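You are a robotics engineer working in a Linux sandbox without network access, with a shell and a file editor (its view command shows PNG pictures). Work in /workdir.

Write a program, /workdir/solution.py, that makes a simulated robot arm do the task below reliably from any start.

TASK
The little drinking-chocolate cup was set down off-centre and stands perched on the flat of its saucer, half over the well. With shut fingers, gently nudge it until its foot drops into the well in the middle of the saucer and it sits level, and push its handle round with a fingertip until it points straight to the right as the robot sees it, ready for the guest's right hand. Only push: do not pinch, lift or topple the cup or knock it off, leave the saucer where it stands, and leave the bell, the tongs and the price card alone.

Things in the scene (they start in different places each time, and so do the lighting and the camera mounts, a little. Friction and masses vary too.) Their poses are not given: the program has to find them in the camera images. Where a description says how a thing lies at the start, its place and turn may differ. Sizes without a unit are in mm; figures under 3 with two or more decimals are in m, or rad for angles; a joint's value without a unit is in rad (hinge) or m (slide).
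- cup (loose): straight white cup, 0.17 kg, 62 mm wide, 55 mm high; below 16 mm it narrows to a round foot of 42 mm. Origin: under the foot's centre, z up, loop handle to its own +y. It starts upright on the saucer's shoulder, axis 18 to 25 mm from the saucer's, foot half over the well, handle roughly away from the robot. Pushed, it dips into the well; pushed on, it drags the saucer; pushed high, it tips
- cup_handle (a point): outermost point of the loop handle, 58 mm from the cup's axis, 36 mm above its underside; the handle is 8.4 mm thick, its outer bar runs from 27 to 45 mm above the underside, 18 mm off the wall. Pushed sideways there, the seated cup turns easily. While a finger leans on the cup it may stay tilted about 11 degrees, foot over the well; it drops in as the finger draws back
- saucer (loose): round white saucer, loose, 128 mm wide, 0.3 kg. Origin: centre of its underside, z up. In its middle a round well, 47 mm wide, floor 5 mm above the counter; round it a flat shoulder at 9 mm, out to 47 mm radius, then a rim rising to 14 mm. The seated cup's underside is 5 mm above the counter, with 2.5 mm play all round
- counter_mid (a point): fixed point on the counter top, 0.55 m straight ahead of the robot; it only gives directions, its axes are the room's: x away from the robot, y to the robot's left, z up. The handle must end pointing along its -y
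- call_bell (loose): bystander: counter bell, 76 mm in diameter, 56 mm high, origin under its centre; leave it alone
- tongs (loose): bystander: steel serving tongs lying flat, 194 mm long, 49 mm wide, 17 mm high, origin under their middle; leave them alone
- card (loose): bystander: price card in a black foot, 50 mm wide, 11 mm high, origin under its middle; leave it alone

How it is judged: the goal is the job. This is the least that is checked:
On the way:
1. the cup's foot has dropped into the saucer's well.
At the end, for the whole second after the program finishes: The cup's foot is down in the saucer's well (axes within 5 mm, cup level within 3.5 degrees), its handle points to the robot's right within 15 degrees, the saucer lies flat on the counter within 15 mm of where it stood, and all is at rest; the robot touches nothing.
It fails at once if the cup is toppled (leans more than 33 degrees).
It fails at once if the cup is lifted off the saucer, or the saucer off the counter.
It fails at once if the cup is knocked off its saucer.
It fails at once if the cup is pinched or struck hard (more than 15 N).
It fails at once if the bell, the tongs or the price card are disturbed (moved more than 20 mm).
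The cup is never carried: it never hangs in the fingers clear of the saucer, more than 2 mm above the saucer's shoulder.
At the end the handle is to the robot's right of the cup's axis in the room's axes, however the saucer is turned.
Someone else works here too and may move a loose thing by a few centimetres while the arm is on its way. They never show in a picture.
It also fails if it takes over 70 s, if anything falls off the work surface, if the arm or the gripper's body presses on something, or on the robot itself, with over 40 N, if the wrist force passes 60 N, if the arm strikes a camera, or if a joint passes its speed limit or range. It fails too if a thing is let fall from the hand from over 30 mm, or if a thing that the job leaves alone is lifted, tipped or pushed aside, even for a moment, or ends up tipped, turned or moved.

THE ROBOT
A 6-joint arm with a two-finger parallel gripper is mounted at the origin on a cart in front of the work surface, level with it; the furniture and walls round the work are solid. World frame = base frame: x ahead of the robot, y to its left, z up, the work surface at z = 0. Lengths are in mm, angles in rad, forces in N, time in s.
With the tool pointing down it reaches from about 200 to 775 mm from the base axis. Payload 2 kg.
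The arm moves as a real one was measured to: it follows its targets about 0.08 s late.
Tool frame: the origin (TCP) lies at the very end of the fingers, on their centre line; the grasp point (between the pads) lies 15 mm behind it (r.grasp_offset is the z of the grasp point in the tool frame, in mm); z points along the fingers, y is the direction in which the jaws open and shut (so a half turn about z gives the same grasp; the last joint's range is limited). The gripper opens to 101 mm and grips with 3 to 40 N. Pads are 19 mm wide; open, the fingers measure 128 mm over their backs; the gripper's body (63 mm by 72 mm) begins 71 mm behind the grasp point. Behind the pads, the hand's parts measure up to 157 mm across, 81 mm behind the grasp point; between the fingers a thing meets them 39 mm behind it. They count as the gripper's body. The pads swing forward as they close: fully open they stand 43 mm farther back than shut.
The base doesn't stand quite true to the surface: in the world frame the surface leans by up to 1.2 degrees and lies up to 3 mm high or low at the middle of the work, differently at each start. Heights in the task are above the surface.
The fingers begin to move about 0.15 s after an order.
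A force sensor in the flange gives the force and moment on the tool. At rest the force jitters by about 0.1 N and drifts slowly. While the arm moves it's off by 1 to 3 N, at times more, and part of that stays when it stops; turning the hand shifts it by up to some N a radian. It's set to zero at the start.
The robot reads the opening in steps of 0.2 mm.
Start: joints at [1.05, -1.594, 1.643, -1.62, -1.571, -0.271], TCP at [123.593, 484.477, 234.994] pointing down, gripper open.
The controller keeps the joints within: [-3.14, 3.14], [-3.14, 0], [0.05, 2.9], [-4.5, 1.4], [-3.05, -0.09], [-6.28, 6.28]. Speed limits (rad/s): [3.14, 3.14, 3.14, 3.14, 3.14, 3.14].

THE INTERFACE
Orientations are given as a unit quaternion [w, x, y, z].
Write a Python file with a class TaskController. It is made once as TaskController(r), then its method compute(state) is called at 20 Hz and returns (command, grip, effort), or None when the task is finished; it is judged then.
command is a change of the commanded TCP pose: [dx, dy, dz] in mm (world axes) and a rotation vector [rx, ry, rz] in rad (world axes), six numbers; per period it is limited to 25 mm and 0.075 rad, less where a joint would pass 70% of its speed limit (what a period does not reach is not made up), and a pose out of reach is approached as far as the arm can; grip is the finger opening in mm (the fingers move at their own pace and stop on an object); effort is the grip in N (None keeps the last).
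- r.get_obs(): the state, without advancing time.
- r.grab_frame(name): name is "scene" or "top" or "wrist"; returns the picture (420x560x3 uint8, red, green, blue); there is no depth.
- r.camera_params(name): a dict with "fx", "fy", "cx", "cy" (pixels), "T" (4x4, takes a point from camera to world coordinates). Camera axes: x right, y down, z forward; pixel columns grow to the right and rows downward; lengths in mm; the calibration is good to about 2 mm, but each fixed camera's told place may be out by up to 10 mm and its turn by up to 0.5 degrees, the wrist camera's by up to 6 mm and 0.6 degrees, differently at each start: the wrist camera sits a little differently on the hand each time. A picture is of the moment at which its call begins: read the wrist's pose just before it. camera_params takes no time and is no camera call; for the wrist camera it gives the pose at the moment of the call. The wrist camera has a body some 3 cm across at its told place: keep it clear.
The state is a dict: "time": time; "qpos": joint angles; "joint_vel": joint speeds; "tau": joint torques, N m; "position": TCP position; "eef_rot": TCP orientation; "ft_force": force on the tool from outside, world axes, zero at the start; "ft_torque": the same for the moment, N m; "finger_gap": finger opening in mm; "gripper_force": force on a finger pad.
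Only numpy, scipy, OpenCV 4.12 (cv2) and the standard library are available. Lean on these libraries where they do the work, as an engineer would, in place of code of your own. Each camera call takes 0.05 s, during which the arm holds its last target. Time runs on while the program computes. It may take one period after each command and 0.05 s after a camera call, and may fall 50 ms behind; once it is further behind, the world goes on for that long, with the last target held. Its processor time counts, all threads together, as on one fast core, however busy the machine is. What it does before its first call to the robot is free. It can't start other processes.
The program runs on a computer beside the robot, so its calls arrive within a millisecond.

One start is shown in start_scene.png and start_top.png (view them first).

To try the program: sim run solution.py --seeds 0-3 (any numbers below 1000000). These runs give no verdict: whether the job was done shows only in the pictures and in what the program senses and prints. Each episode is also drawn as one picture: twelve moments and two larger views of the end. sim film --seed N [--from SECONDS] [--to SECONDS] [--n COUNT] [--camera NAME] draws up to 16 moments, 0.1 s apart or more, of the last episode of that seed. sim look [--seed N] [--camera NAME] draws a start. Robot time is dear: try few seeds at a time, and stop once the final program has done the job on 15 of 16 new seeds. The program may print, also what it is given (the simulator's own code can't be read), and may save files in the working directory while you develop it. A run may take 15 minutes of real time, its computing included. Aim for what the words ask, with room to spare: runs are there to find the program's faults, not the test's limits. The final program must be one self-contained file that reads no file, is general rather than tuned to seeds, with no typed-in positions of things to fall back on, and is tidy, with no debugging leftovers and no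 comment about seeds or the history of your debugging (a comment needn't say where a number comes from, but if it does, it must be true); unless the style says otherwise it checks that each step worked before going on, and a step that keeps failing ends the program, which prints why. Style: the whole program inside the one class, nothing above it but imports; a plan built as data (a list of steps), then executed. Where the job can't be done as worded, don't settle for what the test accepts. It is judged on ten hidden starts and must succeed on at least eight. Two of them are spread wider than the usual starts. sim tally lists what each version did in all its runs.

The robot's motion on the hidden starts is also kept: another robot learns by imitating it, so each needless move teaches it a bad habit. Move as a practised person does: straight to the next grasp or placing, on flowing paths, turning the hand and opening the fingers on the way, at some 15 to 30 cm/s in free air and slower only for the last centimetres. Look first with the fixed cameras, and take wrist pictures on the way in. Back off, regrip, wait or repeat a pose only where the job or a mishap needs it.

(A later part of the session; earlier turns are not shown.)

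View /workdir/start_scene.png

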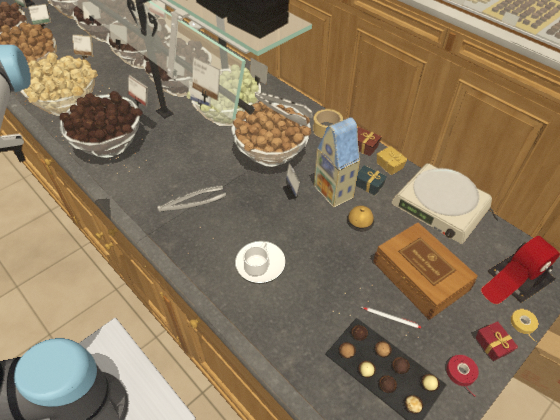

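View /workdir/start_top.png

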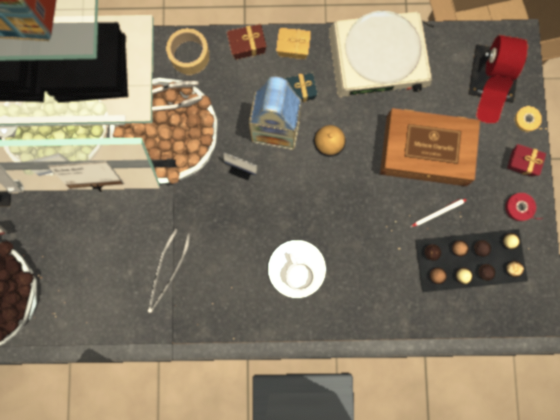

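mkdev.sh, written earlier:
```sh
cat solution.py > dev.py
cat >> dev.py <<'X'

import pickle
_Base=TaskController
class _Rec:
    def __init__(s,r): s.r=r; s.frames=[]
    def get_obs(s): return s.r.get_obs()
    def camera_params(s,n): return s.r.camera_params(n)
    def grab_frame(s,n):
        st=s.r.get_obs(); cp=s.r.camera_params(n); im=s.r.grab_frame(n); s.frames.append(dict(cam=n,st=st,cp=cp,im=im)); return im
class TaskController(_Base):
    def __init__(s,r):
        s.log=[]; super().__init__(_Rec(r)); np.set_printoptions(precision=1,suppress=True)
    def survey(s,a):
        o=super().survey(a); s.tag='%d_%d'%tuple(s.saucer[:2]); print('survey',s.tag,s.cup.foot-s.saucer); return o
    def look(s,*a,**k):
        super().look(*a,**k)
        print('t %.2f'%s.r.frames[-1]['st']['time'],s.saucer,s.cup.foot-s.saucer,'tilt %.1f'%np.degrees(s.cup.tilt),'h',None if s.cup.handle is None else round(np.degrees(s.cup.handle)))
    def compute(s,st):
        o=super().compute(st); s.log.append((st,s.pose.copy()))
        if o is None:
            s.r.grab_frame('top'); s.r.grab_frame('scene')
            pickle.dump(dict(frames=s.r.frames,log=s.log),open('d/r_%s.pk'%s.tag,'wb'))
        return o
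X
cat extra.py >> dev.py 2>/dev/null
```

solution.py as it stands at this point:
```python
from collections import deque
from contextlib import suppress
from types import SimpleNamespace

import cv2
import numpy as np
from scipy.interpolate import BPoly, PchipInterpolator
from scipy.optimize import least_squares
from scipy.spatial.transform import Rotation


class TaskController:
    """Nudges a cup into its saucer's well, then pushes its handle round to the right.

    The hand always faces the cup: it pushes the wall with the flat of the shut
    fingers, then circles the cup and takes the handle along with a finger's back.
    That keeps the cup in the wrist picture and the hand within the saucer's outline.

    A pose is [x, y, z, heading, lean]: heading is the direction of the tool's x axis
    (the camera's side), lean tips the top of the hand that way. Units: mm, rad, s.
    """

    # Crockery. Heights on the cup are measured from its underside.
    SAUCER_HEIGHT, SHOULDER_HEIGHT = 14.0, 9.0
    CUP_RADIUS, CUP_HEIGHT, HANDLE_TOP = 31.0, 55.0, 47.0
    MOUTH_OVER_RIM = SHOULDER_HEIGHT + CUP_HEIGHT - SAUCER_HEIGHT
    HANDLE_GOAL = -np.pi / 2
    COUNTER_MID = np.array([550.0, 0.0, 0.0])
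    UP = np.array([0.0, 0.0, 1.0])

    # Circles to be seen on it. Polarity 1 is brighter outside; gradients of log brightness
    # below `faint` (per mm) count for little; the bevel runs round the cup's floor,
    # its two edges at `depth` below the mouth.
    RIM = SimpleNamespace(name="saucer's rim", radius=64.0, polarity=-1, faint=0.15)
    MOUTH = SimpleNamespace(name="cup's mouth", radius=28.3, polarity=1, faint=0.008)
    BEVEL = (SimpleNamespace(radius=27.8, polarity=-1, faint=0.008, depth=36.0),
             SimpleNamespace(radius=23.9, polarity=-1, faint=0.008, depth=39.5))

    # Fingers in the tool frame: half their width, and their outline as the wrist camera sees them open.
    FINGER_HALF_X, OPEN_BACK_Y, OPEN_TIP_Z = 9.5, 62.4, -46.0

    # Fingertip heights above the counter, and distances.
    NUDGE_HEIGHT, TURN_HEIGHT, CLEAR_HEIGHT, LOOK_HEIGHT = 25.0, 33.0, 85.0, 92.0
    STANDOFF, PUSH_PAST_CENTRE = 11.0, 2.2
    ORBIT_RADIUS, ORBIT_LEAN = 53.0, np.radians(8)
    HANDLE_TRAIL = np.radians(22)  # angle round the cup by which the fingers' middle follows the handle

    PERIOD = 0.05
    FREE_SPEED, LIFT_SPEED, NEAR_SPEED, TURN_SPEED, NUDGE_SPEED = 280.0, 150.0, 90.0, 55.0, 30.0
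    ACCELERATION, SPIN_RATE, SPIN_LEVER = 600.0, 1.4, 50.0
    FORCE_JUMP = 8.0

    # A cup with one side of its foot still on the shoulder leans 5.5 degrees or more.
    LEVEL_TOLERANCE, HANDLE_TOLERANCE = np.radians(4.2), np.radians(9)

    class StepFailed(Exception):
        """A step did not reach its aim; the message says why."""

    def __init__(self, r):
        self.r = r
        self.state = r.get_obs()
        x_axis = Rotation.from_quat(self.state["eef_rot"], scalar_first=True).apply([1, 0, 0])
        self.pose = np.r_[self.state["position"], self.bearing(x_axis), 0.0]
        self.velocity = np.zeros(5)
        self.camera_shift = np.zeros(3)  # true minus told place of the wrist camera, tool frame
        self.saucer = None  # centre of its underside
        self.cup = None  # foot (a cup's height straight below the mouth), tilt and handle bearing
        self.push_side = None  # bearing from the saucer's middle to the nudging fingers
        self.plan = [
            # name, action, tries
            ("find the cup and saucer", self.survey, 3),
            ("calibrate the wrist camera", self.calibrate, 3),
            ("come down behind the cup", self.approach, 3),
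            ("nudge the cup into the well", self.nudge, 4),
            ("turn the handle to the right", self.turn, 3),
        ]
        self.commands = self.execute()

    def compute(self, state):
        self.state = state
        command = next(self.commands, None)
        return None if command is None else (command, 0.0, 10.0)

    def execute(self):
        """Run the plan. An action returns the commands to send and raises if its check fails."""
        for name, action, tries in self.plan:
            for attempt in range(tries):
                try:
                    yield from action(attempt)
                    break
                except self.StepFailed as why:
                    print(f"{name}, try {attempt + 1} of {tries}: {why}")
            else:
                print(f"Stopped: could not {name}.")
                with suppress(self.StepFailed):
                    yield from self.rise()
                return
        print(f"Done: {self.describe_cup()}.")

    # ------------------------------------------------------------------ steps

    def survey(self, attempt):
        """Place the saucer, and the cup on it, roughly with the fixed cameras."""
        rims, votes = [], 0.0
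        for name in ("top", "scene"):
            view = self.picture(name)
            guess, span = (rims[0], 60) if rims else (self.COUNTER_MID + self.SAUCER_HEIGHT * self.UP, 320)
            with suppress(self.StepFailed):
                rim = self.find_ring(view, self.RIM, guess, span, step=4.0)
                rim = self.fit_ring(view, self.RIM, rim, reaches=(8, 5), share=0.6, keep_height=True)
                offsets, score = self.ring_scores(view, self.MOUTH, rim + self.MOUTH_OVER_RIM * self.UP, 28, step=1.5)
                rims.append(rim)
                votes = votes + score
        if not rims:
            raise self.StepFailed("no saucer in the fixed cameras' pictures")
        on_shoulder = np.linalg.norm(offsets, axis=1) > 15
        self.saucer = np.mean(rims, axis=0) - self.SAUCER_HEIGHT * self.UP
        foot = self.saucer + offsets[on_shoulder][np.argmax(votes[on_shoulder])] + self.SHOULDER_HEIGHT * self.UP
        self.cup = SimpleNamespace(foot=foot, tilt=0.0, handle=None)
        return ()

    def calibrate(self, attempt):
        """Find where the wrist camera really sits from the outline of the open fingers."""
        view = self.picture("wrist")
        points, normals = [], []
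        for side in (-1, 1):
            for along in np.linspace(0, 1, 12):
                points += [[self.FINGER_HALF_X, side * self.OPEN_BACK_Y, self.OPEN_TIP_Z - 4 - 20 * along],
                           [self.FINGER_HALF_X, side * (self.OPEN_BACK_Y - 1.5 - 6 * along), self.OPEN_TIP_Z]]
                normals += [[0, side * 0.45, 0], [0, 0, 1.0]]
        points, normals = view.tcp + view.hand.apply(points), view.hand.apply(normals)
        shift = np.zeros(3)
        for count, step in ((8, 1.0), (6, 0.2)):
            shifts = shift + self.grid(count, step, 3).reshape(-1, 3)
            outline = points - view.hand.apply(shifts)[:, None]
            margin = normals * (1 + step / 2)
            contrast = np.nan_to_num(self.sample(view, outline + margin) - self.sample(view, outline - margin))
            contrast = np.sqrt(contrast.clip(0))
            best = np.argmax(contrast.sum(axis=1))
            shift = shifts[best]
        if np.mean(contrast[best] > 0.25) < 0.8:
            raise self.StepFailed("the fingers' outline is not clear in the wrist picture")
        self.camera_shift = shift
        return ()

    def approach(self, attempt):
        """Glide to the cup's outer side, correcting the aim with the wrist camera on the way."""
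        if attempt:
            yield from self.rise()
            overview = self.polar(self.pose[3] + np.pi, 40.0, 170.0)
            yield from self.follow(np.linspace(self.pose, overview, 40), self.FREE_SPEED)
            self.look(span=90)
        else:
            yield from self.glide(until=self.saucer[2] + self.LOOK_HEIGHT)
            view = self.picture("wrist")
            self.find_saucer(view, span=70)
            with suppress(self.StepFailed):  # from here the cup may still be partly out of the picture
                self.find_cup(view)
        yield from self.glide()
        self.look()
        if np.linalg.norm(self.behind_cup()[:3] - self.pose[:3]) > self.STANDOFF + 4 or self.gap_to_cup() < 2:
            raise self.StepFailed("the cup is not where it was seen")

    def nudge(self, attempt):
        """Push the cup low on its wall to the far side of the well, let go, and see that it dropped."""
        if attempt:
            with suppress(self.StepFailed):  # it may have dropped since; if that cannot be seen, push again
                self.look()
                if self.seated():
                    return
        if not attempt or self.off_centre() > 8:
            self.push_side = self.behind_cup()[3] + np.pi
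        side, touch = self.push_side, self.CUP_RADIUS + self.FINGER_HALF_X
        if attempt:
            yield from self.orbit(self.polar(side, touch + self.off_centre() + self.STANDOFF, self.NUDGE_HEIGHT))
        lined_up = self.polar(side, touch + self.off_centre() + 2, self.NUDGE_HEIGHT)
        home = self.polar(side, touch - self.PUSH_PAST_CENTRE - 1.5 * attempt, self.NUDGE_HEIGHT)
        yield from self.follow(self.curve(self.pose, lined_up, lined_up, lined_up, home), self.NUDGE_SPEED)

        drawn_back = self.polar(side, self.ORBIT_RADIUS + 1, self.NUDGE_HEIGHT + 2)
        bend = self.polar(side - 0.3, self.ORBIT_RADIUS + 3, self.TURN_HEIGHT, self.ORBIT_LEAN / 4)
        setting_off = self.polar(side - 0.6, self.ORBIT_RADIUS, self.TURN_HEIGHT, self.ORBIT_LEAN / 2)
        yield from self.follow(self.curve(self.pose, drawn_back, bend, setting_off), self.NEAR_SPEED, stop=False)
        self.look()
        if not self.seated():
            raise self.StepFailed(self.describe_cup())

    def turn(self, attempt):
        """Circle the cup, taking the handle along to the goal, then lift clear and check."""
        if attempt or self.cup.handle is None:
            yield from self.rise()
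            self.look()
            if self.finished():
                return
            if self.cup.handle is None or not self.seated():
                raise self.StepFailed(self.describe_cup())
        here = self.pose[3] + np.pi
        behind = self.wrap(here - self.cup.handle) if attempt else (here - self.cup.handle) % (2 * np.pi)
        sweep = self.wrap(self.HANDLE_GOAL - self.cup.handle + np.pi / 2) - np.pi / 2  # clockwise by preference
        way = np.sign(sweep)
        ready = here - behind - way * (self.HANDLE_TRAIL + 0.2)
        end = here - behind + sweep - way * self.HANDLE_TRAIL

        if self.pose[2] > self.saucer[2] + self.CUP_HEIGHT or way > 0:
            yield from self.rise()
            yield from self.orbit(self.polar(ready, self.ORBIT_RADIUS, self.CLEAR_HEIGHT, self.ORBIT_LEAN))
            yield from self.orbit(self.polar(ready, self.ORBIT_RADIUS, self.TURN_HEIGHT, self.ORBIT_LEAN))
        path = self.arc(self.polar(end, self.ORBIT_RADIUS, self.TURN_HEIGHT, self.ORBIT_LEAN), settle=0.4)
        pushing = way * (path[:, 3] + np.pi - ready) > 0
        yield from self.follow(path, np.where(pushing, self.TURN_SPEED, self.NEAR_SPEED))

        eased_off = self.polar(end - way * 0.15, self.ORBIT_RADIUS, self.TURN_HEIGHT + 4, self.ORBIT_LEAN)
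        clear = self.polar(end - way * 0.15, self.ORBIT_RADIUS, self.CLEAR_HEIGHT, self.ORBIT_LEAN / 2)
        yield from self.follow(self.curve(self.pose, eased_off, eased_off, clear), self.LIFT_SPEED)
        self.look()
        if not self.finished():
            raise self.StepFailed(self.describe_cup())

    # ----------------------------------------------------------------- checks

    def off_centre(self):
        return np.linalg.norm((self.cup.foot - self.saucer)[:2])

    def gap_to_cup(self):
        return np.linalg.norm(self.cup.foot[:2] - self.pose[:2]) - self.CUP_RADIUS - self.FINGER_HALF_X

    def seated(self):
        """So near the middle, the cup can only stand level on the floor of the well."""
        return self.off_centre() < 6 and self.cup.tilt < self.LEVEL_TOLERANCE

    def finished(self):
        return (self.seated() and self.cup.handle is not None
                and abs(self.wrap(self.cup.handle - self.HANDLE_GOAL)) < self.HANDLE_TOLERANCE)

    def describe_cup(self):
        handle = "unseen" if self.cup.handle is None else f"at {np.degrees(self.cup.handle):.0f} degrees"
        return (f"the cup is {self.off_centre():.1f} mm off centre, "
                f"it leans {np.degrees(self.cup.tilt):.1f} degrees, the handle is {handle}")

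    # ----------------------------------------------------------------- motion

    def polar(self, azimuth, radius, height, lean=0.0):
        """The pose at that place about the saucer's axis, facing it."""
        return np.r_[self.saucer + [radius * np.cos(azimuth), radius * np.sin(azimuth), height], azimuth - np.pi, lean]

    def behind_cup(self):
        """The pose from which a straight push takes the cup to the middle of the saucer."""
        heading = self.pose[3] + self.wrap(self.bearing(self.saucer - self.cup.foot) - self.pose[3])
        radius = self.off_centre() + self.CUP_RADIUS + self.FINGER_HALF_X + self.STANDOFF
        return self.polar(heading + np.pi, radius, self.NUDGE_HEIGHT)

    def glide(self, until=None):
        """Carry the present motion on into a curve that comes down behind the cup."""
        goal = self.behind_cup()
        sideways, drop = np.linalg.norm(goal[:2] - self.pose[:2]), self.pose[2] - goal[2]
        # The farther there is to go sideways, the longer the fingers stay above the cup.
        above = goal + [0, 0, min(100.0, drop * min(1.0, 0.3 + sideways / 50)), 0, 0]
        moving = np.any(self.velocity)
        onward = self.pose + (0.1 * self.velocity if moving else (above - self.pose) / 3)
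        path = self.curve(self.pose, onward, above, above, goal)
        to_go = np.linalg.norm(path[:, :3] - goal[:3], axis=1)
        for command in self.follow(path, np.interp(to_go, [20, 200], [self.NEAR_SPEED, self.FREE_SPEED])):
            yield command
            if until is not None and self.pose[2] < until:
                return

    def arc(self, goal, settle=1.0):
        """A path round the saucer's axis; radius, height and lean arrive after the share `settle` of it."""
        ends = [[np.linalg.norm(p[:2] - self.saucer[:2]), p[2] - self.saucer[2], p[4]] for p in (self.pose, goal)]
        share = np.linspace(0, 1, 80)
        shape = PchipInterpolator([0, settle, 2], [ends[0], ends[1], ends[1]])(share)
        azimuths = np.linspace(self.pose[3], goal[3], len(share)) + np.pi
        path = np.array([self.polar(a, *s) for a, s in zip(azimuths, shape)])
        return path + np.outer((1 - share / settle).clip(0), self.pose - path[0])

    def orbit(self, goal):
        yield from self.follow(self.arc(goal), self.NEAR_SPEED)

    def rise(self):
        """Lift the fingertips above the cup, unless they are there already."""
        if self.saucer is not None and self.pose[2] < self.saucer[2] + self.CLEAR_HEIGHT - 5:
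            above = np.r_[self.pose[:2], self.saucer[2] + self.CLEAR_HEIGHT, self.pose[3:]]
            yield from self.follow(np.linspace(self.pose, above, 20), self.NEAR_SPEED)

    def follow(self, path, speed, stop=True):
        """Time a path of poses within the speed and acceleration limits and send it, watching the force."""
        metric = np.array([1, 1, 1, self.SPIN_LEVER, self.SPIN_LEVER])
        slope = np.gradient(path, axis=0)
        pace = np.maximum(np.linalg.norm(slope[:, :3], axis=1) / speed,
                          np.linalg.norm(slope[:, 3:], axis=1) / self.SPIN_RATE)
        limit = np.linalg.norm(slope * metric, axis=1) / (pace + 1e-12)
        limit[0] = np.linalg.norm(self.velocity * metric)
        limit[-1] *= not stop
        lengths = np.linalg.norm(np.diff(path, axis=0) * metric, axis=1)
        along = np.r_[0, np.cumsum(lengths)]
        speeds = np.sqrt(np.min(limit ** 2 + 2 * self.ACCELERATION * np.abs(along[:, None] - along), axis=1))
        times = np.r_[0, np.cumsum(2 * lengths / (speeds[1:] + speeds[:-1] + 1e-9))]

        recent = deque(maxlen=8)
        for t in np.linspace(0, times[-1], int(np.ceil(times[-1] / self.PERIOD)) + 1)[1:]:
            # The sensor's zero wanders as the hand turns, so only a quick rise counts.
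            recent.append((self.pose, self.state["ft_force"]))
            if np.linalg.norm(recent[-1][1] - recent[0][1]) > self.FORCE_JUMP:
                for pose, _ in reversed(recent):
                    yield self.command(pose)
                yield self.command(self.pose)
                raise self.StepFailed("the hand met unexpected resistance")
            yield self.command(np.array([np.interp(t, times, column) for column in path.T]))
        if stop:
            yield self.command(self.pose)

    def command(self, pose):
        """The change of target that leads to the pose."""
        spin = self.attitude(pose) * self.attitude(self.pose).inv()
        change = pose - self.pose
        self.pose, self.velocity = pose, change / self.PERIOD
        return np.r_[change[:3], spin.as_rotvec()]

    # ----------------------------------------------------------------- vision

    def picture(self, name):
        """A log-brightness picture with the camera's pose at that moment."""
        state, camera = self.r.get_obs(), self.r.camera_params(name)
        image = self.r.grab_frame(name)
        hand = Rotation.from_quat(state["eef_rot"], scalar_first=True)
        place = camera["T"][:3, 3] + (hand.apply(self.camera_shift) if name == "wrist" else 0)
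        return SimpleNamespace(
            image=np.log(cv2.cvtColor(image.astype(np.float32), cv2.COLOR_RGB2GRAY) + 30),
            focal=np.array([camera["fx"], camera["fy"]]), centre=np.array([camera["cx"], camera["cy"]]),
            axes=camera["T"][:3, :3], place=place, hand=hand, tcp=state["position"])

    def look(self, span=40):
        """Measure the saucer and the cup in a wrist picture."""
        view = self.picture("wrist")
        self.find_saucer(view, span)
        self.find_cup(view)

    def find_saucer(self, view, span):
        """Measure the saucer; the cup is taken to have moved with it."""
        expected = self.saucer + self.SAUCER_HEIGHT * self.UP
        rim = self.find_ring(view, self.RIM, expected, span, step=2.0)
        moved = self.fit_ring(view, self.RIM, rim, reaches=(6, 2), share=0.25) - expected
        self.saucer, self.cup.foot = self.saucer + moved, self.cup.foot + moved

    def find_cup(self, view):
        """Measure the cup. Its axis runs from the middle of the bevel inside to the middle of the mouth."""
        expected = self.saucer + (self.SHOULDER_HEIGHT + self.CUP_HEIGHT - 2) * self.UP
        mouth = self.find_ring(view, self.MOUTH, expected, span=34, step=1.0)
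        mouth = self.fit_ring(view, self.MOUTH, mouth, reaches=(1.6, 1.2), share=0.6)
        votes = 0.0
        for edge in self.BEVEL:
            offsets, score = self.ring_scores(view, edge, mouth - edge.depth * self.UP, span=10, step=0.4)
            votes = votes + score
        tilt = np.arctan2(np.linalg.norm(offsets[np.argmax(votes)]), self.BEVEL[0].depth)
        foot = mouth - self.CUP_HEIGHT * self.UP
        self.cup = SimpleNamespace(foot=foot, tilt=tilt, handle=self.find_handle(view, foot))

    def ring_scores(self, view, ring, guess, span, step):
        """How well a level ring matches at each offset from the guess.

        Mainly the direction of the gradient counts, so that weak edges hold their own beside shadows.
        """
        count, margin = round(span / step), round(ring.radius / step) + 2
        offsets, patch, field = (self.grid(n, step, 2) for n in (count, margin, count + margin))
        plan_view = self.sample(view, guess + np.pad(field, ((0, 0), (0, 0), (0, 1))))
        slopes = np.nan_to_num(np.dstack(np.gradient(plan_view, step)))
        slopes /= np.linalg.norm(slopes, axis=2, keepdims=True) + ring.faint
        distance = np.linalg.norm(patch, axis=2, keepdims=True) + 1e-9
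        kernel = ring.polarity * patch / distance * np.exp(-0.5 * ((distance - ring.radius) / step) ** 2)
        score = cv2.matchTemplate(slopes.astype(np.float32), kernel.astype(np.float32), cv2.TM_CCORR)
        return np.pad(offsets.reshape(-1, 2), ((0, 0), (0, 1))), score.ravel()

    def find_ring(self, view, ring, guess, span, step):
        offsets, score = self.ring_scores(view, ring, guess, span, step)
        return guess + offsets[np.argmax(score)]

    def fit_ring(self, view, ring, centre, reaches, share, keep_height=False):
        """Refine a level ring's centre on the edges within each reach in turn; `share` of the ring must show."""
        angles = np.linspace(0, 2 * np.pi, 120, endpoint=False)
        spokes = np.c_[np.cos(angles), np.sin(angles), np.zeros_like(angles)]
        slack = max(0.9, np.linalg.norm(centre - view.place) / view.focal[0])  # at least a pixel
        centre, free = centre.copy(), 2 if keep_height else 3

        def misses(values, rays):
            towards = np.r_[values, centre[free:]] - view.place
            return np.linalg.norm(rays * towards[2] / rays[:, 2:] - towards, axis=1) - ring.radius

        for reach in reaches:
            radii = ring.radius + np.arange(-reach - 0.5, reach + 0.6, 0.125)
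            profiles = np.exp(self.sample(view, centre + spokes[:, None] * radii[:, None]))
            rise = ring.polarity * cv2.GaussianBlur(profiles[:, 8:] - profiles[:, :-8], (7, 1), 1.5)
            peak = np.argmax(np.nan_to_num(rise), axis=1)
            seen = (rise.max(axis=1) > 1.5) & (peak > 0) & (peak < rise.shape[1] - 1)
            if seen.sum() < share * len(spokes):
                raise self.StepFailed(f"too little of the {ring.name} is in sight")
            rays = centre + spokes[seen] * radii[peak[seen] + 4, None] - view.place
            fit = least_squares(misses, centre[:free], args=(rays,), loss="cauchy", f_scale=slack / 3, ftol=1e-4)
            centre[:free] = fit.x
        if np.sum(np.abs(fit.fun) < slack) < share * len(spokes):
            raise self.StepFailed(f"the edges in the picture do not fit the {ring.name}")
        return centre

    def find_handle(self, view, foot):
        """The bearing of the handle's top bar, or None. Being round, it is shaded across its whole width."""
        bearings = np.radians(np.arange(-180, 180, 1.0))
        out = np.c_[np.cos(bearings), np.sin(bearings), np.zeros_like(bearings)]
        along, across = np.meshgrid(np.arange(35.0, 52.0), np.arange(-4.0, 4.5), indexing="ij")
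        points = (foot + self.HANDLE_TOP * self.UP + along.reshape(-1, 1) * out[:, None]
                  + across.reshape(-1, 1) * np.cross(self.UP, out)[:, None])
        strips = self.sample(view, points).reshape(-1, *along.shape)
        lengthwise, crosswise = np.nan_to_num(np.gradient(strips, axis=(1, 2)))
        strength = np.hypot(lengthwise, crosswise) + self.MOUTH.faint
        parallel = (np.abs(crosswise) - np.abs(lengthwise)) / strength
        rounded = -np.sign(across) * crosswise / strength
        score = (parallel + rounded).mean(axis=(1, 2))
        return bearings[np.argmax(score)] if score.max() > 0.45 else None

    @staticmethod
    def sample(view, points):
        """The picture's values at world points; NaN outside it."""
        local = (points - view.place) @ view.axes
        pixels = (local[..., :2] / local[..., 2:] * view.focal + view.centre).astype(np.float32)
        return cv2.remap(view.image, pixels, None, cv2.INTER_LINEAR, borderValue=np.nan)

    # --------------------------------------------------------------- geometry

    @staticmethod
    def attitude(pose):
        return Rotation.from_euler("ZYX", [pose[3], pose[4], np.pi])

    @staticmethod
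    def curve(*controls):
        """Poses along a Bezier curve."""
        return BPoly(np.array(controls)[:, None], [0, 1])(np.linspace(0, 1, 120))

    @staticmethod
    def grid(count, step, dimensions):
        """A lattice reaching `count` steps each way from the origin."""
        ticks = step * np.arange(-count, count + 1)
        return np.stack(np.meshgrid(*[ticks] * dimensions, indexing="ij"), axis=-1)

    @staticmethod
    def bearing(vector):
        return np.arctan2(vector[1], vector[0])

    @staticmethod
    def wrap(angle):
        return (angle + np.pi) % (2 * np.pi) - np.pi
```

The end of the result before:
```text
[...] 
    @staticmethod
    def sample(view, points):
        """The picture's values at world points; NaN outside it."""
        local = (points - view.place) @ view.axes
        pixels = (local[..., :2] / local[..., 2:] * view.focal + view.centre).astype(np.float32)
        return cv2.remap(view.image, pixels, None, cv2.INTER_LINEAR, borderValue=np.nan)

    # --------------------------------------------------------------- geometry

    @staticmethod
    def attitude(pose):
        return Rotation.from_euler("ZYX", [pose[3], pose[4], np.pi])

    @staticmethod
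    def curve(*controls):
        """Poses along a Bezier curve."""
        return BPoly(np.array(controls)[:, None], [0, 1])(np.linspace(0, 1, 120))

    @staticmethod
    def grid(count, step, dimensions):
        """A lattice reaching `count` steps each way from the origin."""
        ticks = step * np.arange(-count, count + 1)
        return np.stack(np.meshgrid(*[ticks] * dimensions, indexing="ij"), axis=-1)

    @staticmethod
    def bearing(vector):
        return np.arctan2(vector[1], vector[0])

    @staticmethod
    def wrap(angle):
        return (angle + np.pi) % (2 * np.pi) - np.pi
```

```bash
cd /workdir; sed -i "s/That keeps the cup in the wrist picture and the hand within the saucer's outline./That keeps the cup in the wrist picture, and the hand and its camera over the saucer./; s/A pose is \[x/A pose is [x/; s/Units: mm, rad, s\./Units: mm, rad, s, N./" solution.py; sim run solution.py --seeds 1000-1007
```

```text
seed 1000: ran (10.35 s)
  peaks (forces smoothed over 0.04 s; joint_speed as a share of its limit): {'wrist_N': 1.64, 'joint_speed': 0.45}
  printed:
    Done: the cup is 2.2 mm off centre, it leans 0.6 degrees, the handle is at -89 degrees.
seed 1001: ran (11.15 s)
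  peaks (forces smoothed over 0.04 s; joint_speed as a share of its limit): {'wrist_N': 1.48, 'joint_speed': 0.46}
  printed:
    Done: the cup is 2.3 mm off centre, it leans 1.8 degrees, the handle is at -92 degrees.
seed 1002: ran (10.75 s)
  peaks (forces smoothed over 0.04 s; joint_speed as a share of its limit): {'wrist_N': 1.49, 'joint_speed': 0.47}
  printed:
    Done: the cup is 0.8 mm off centre, it leans 2.0 degrees, the handle is at -94 degrees.
seed 1003: ran (10.8 s)
  peaks (forces smoothed over 0.04 s; joint_speed as a share of its limit): {'wrist_N': 1.47, 'joint_speed': 0.46}
  printed:
    Done: the cup is 2.4 mm off centre, it leans 1.4 degrees, the handle is at -89 degrees.
seed 1004: ran (10.9 s)
  peaks (forces smoothed over 0.04 s; joint_speed as a share of its limit): {'wrist_N': 1.51, 'joint_speed': 0.46}
  printed:
    Done: the cup is 3.8 mm off centre, it leans 0.6 degrees, the handle is at -89 degrees.
seed 1005: ran (10.0 s)
  peaks (forces smoothed over 0.04 s; joint_speed as a share of its limit): {'wrist_N': 1.52, 'joint_speed': 0.45}
  printed:
    Done: the cup is 2.7 mm off centre, it leans 0.0 degrees, the handle is at -92 degrees.
seed 1006: ran (10.85 s)
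  peaks (forces smoothed over 0.04 s; joint_speed as a share of its limit): {'wrist_N': 1.5, 'joint_speed': 0.47}
  printed:
    Done: the cup is 3.4 mm off centre, it leans 0.6 degrees, the handle is at -90 degrees.
seed 1007: ran (11.6 s)
  peaks (forces smoothed over 0.04 s; joint_speed as a share of its limit): {'wrist_N': 1.52, 'joint_speed': 0.47}
  printed:
    Done: the cup is 2.3 mm off centre, it leans 3.7 degrees, the handle is at -90 degrees.
seed 1000 drawn, picture: /workdir/pics/film_26_1000.png
seed 1001 drawn, picture: /workdir/pics/film_26_1001.png
seed 1002 drawn, picture: /workdir/pics/film_26_1002.png
seed 1003 drawn, picture: /workdir/pics/film_26_1003.png
seed 1004 drawn, picture: /workdir/pics/film_26_1004.png
seed 1005 drawn, picture: /workdir/pics/film_26_1005.png
seed 1006 drawn, picture: /workdir/pics/film_26_1006.png
seed 1007 drawn, picture: /workdir/pics/film_26_1007.png
8 run
```

```bash
cd /workdir; sim run solution.py --seeds 1008-1015 | grep -v drawn; python3 -c "
import cv2,glob,numpy as np
F=[glob.glob(f'pics/film_*_{s}.png')[0] for s in range(1000,1016)]
T=[]
for f in F:
    a=cv2.imread(f); s=cv2.resize(a[60:160,90:230],(308,220),interpolation=cv2.INTER_CUBIC); e=cv2.resize(a[510:610,990:1130],(308,220),interpolation=cv2.INTER_CUBIC)
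    w=cv2.resize(a[675:975,170:500],(242,220),interpolation=cv2.INTER_AREA); cv2.putText(w,f[-8:-4],(2,212),0,.6,(0,0,255),2); T.append(np.hstack([s,e,w]))
cv2.imwrite('m.png',np.vstack([np.hstack(T[i:i+2]) for i in range(0,16,2)]))"
```

View /workdir/m.png

```text
seed 1008: ran (11.1 s)
  peaks (forces smoothed over 0.04 s; joint_speed as a share of its limit): {'wrist_N': 1.91, 'joint_speed': 0.47}
  printed:
    Done: the cup is 3.3 mm off centre, it leans 0.6 degrees, the handle is at -88 degrees.
seed 1009: ran (10.8 s)
  peaks (forces smoothed over 0.04 s; joint_speed as a share of its limit): {'wrist_N': 1.5, 'joint_speed': 0.47}
  printed:
    Done: the cup is 3.1 mm off centre, it leans 1.4 degrees, the handle is at -90 degrees.
seed 1010: ran (11.2 s)
  peaks (forces smoothed over 0.04 s; joint_speed as a share of its limit): {'wrist_N': 1.77, 'joint_speed': 0.48}
  printed:
    Done: the cup is 3.0 mm off centre, it leans 0.0 degrees, the handle is at -90 degrees.
seed 1011: ran (10.4 s)
  peaks (forces smoothed over 0.04 s; joint_speed as a share of its limit): {'wrist_N': 1.49, 'joint_speed': 0.44}
  printed:
    Done: the cup is 3.1 mm off centre, it leans 1.3 degrees, the handle is at -91 degrees.
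seed 1012: ran (11.2 s)
  peaks (forces smoothed over 0.04 s; joint_speed as a share of its limit): {'wrist_N': 1.48, 'joint_speed': 0.46}
  printed:
    Done: the cup is 1.1 mm off centre, it leans 1.9 degrees, the handle is at -91 degrees.
seed 1013: ran (11.1 s)
  peaks (forces smoothed over 0.04 s; joint_speed as a share of its limit): {'wrist_N': 1.49, 'joint_speed': 0.45}
  printed:
    Done: the cup is 2.9 mm off centre, it leans 0.6 degrees, the handle is at -92 degrees.
seed 1014: ran (11.8 s)
  peaks (forces smoothed over 0.04 s; joint_speed as a share of its limit): {'wrist_N': 1.51, 'joint_speed': 0.46}
  printed:
    Done: the cup is 1.8 mm off centre, it leans 1.4 degrees, the handle is at -90 degrees.
seed 1015: ran (10.65 s)
  peaks (forces smoothed over 0.04 s; joint_speed as a share of its limit): {'wrist_N': 1.51, 'joint_speed': 0.44}
  printed:
    Done: the cup is 3.5 mm off centre, it leans 1.9 degrees, the handle is at -91 degrees.
8 run
```

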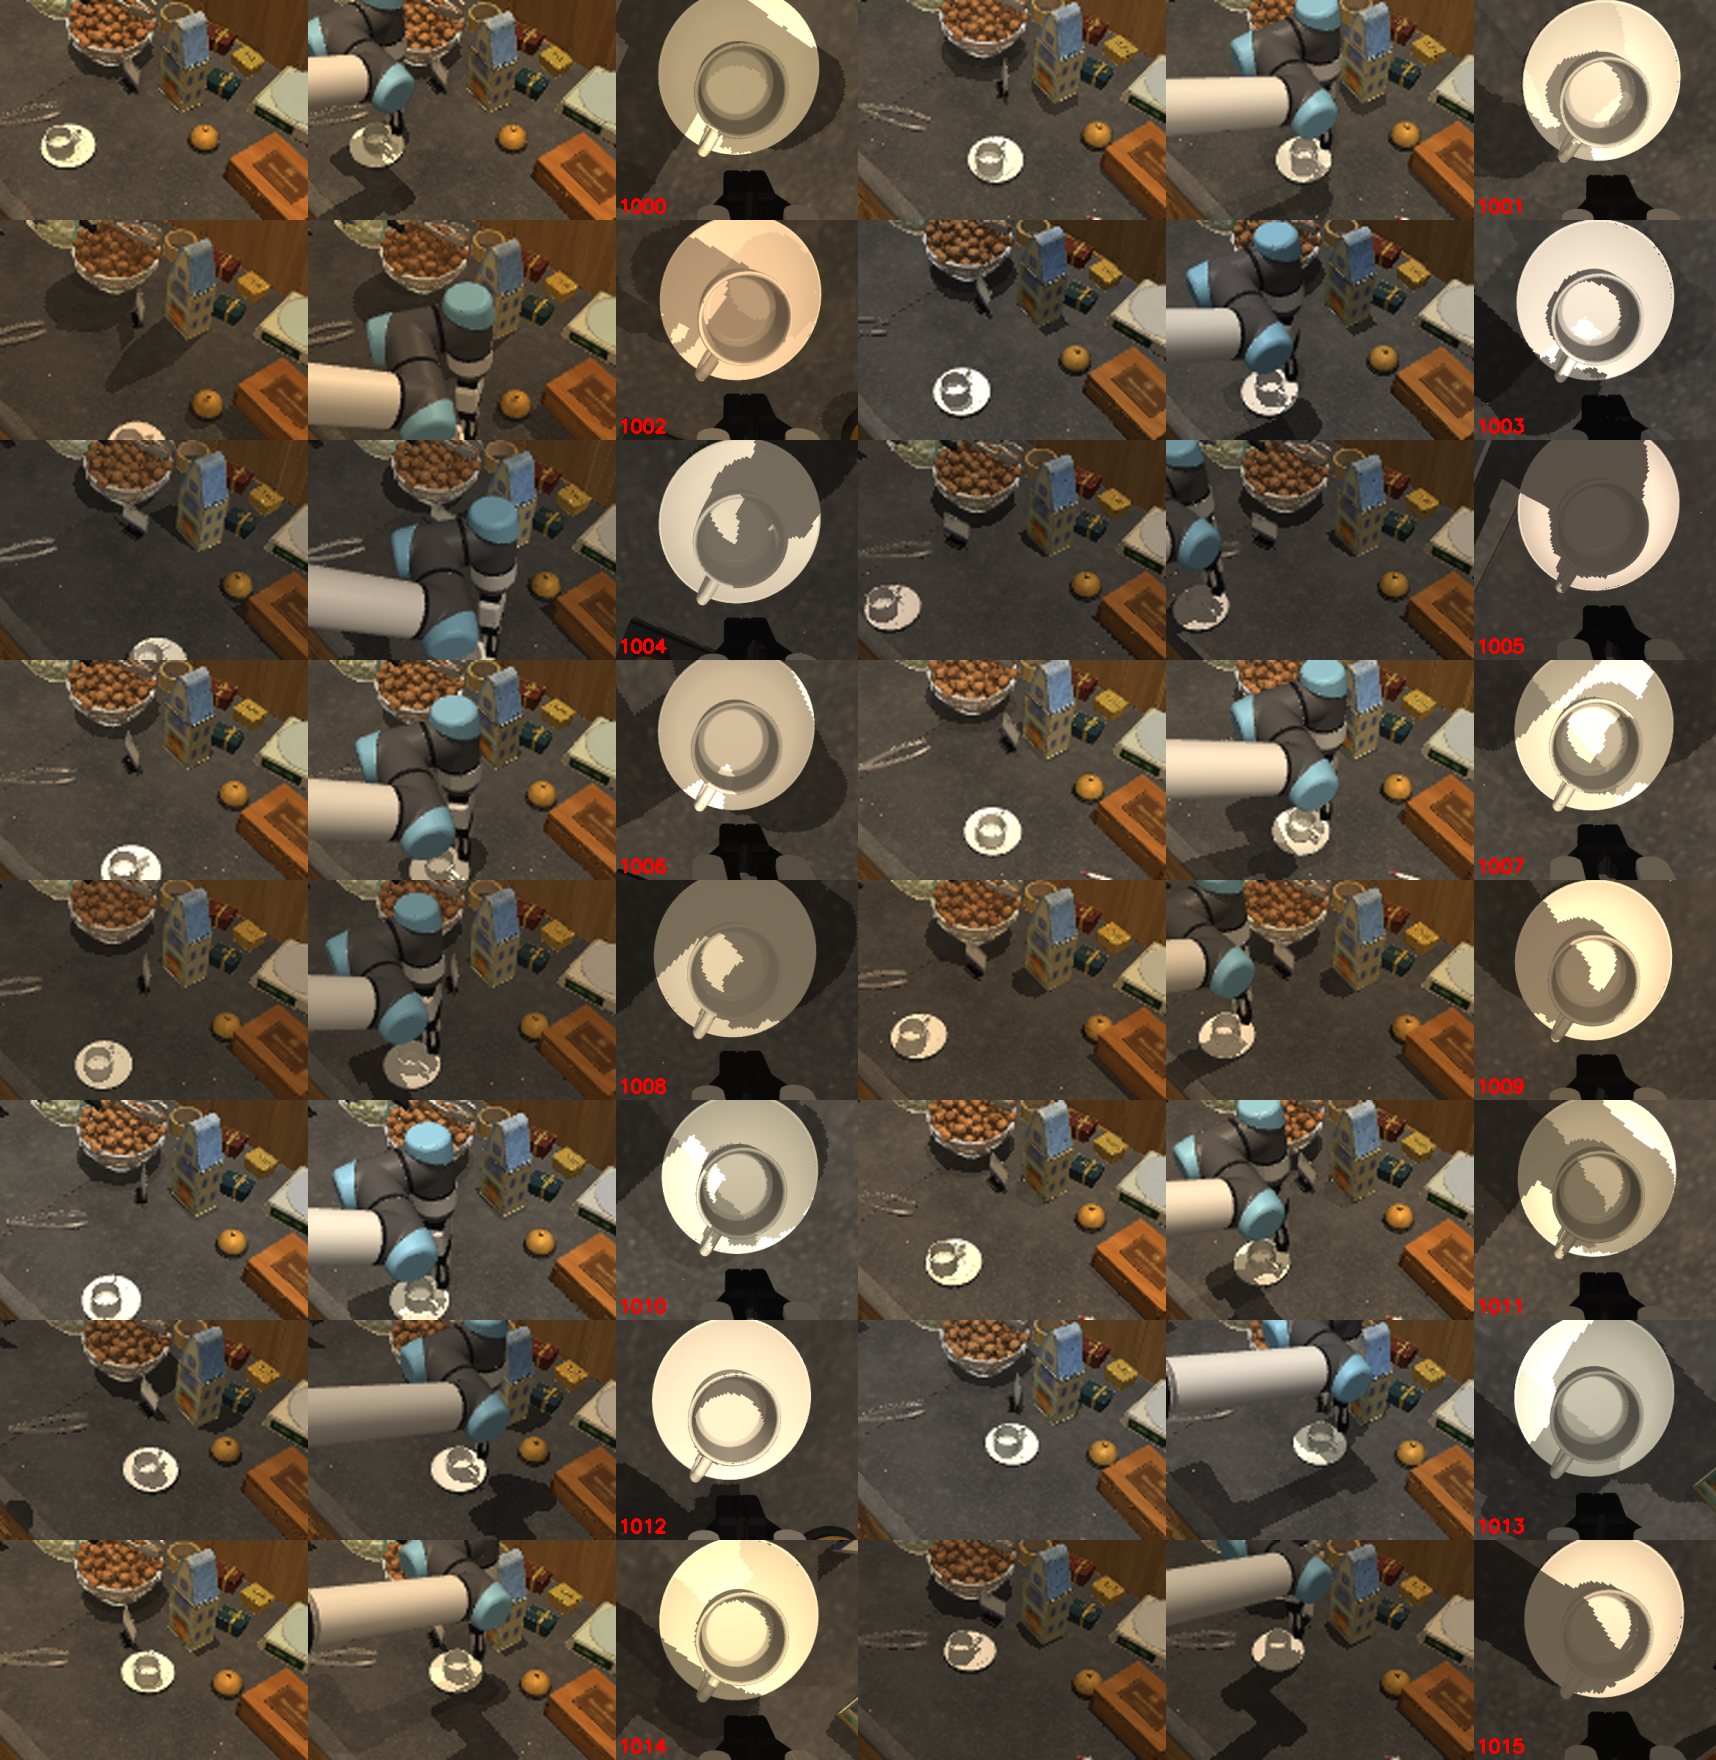

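```bash
cd /workdir; a=$(sim film --seed 1014 --from 4 --to 11 --n 16 --camera wrist | grep -o '/workdir.*png'); b=$(sim film --seed 1007 --from 3.8 --to 11.5 --n 16 --camera wrist| grep -o '/workdir.*png'); cp $a a.png; cp $b b.png; sim tally solution.py
```

View /workdir/a.png

View /workdir/b.png

```text
version 1, probe.py: 1 runs, on seeds 0; peak wrist force 0 N, highest fall 0 mm, largest shift of a thing to be left alone 0 mm
version 2, probe.py: 3 runs, on seeds 0-2; peak wrist force 2 N, highest fall 0 mm, largest shift of a thing to be left alone 0 mm
version 3, dev.py: 3 runs, on seeds 2-4; peak wrist force 2 N, highest fall 0 mm, largest shift of a thing to be left alone 1 mm
version 4, dev.py: 6 runs, on seeds 4-9; peak wrist force 2 N, highest fall 0 mm, largest shift of a thing to be left alone 0 mm
version 5, dev.py: 2 runs, on seeds 10,12; peak wrist force 2 N, highest fall 0 mm, largest shift of a thing to be left alone 1 mm
version 6, dev.py: 3 runs, on seeds 8,13,15; peak wrist force 2 N, highest fall 0 mm, largest shift of a thing to be left alone 0 mm
version 7, solution.py as it stands: 16 runs, on seeds 1000-1015; peak wrist force 2 N, highest fall 0 mm, largest shift of a thing to be left alone 2 mm
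```

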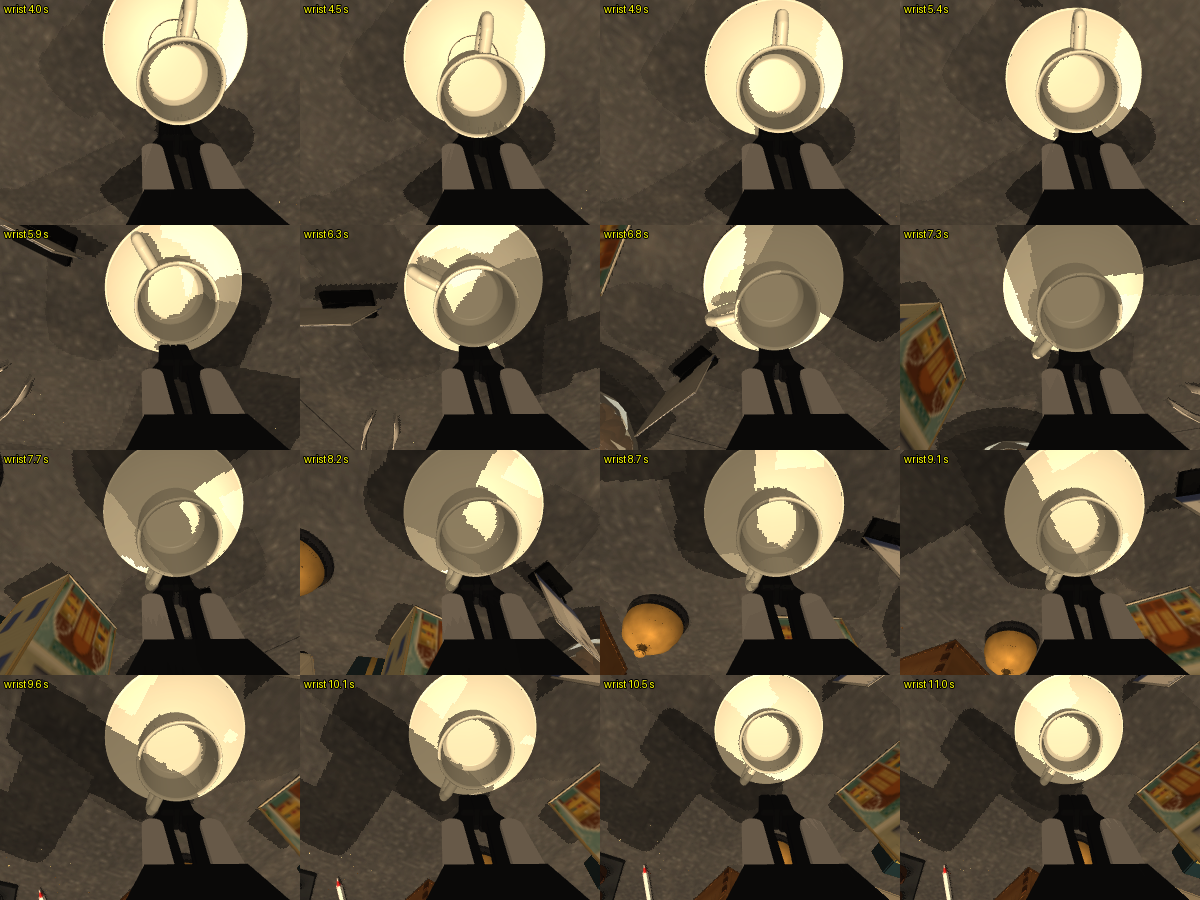

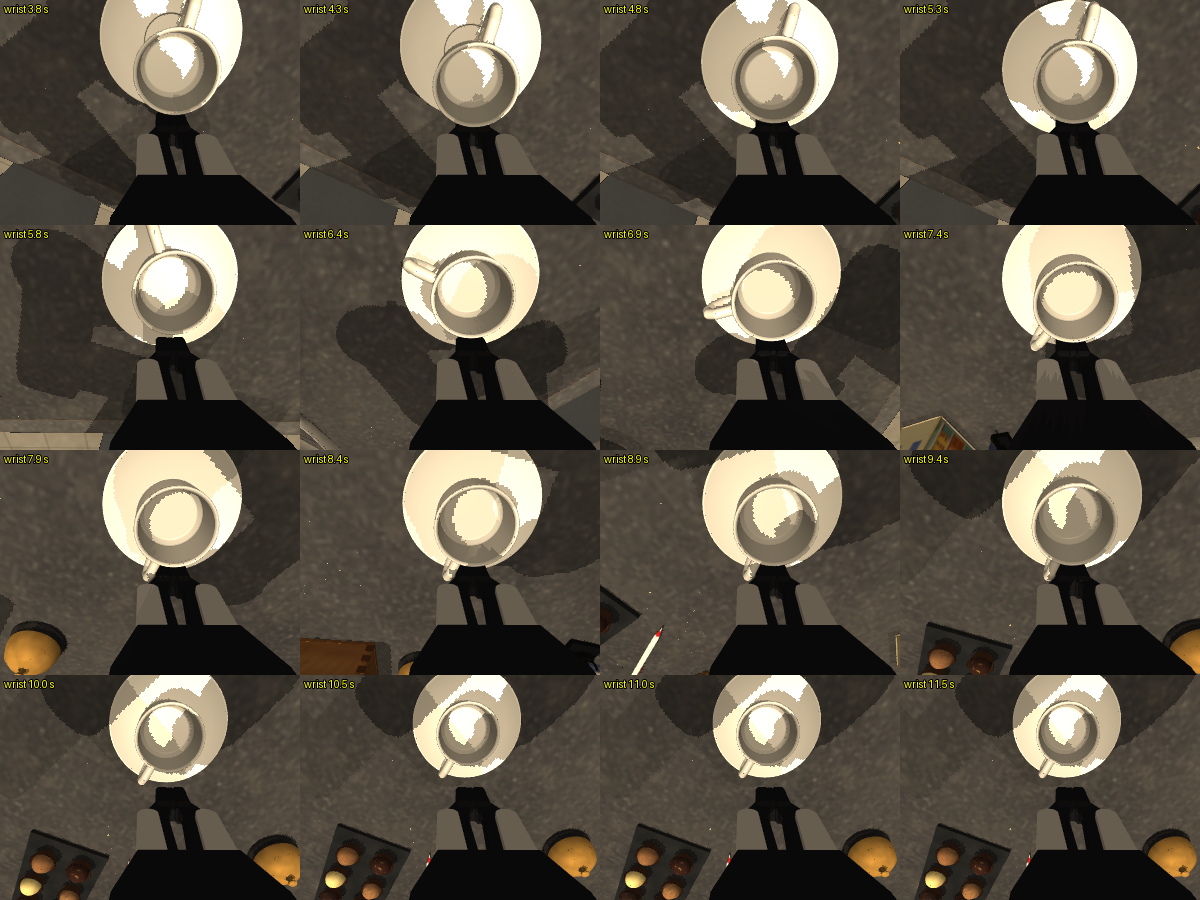

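```bash
cd /workdir; for s in 1012 1013 1014 1015 1008 1010; do p=$(sim film --seed $s --n 2 --camera scene | grep -o '/workdir.*png'); cp $p e_$s.png; done; python3 -c "
import cv2,numpy as np
T=[]
for s in (1012,1013,1014,1015,1008,1010):
    a=cv2.imread(f'e_{s}.png'); print(a.shape); h=a.shape[0]; w=h*4//3; A,B=a[:,:w],a[:,w:2*w]
    c=lambda x:cv2.resize(x[int(h*.35):int(h*.75),int(w*.25):int(w*.75)],(600,360),interpolation=cv2.INTER_CUBIC)
    T.append(np.hstack([c(A),c(B),c(cv2.convertScaleAbs(cv2.absdiff(A,B),alpha=4))]))
cv2.imwrite('m.png',np.vstack(T))"
```

View /workdir/m.png

```text
(450, 1200, 3)
(450, 1200, 3)
(450, 1200, 3)
(450, 1200, 3)
(450, 1200, 3)
(450, 1200, 3)
```

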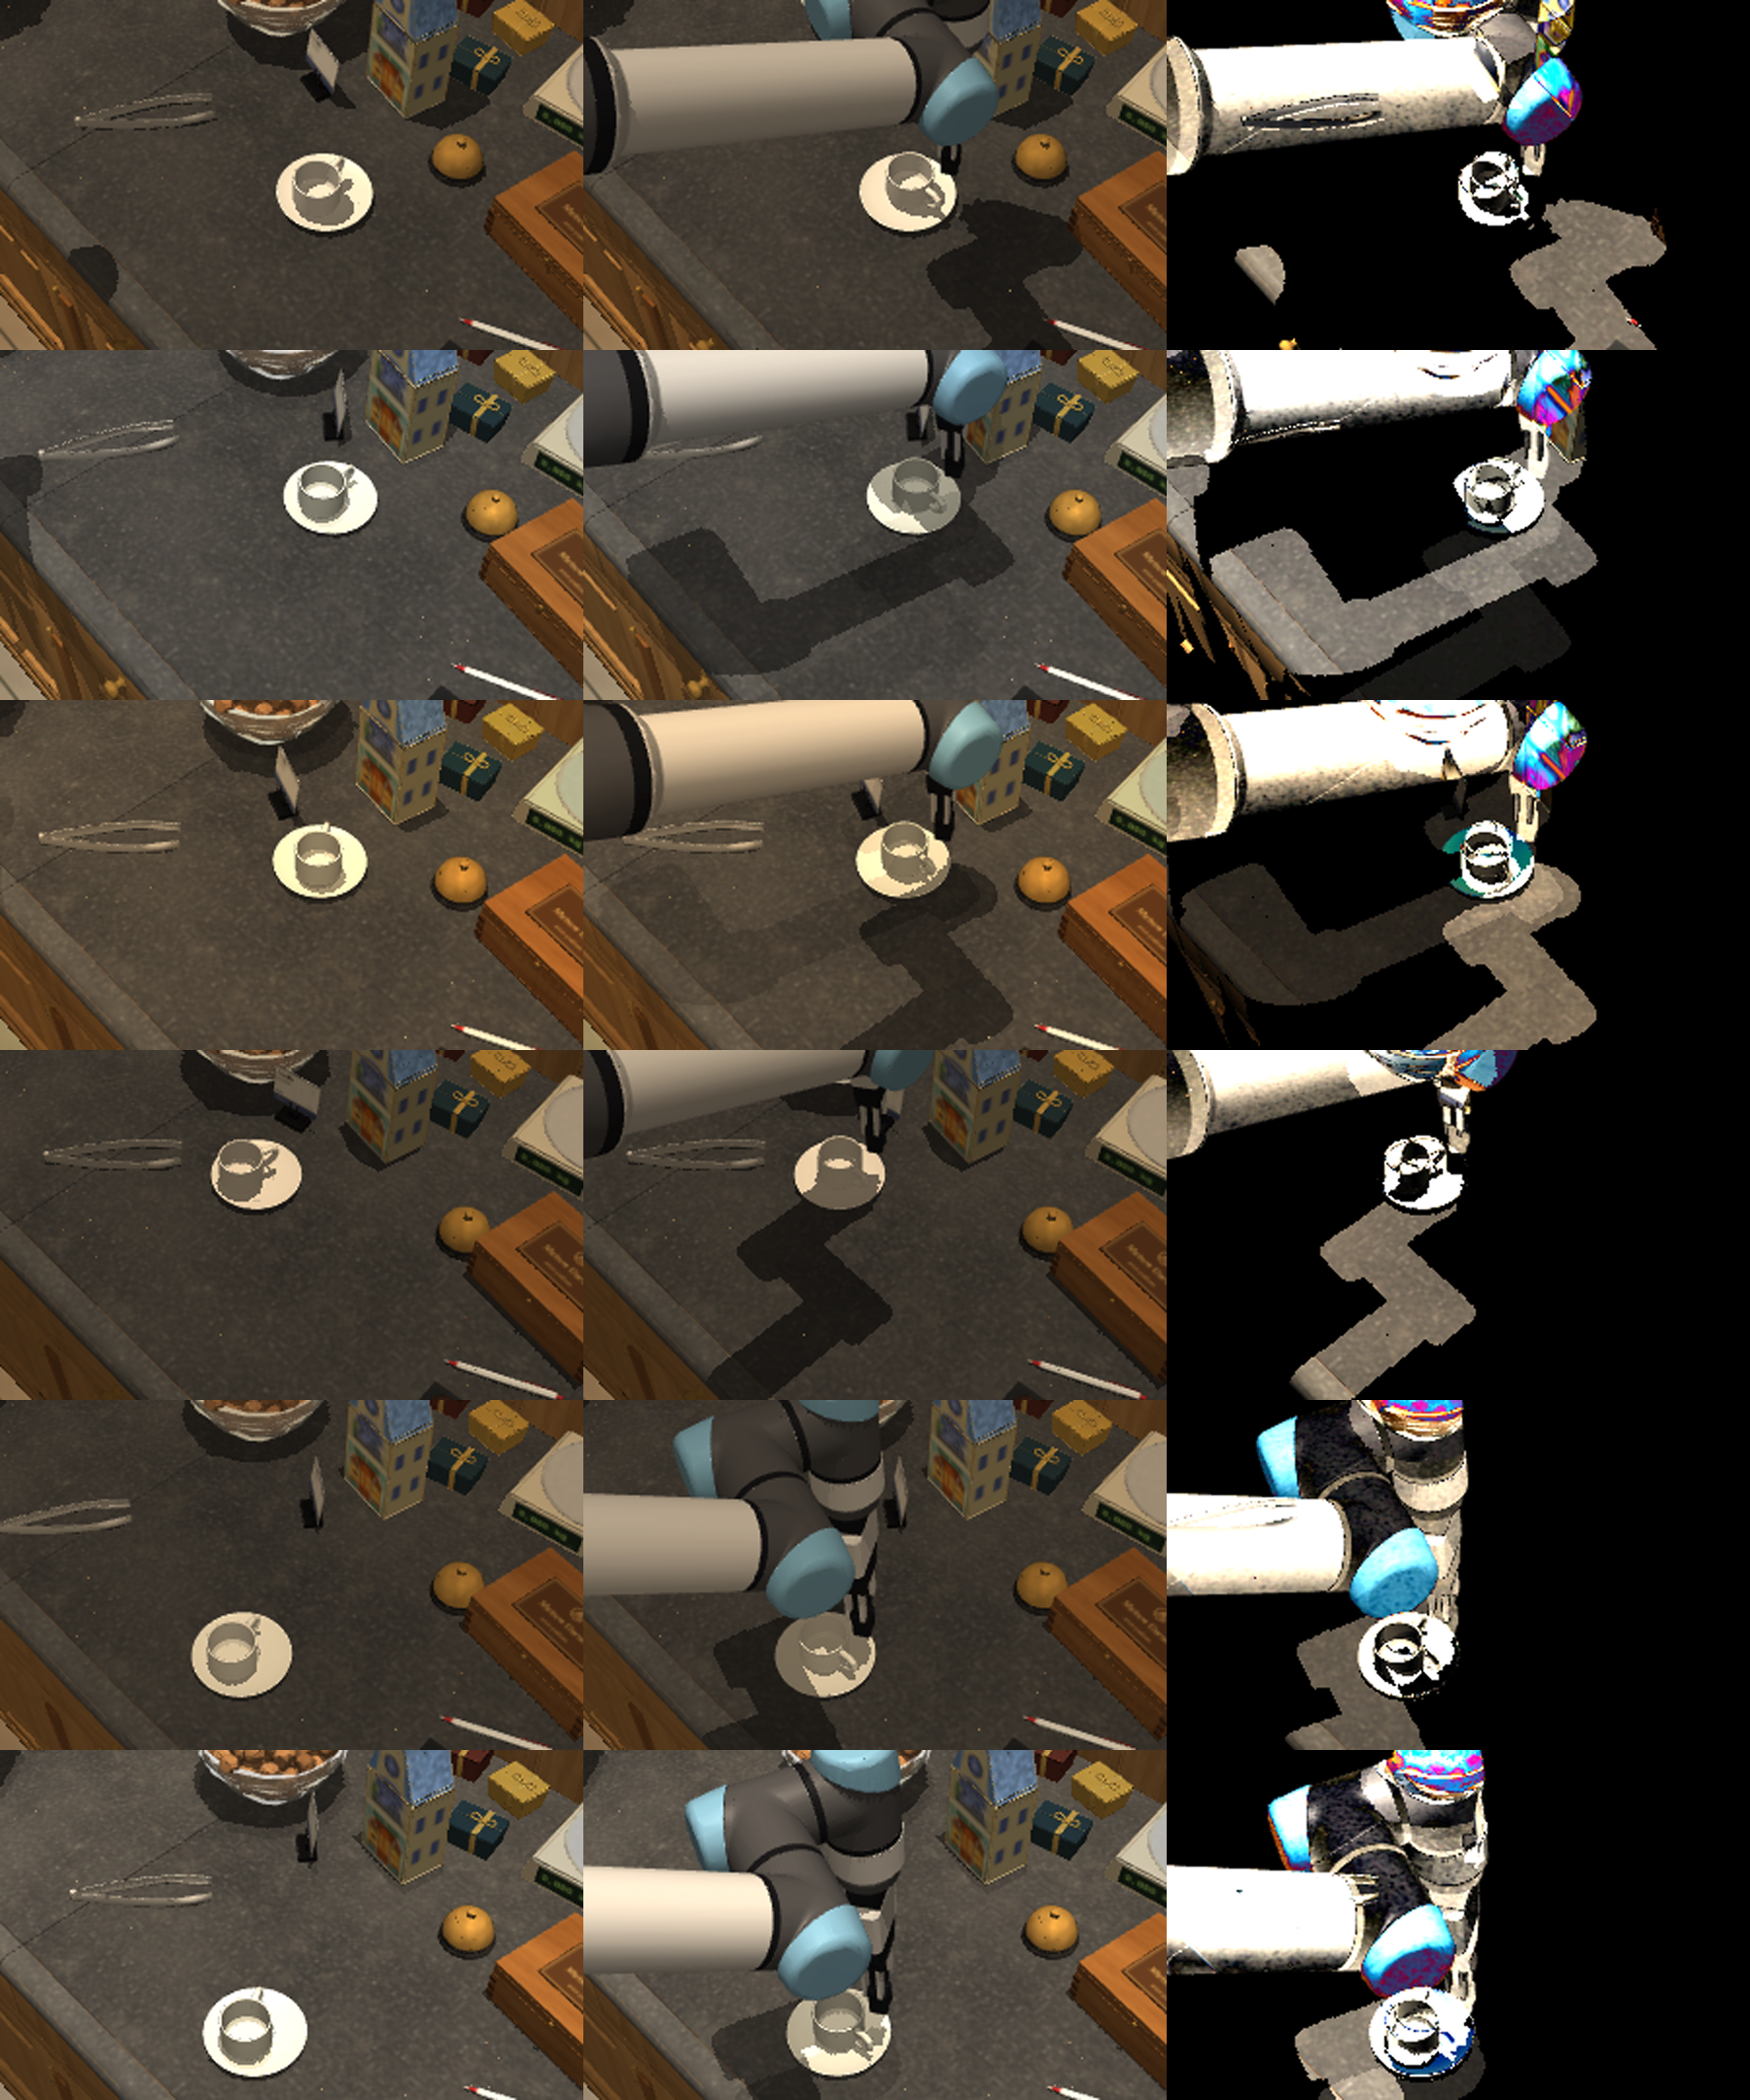

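```bash
cd /workdir; rm -rf d old old2 __pycache__ t?.py lib.py off.py sheet.py probe.py dev.py extra.py mkdev.sh m*.png a.png b.png e_*.png; ls
```

```text
pics
solution.py
start_scene.png
start_top.png
```

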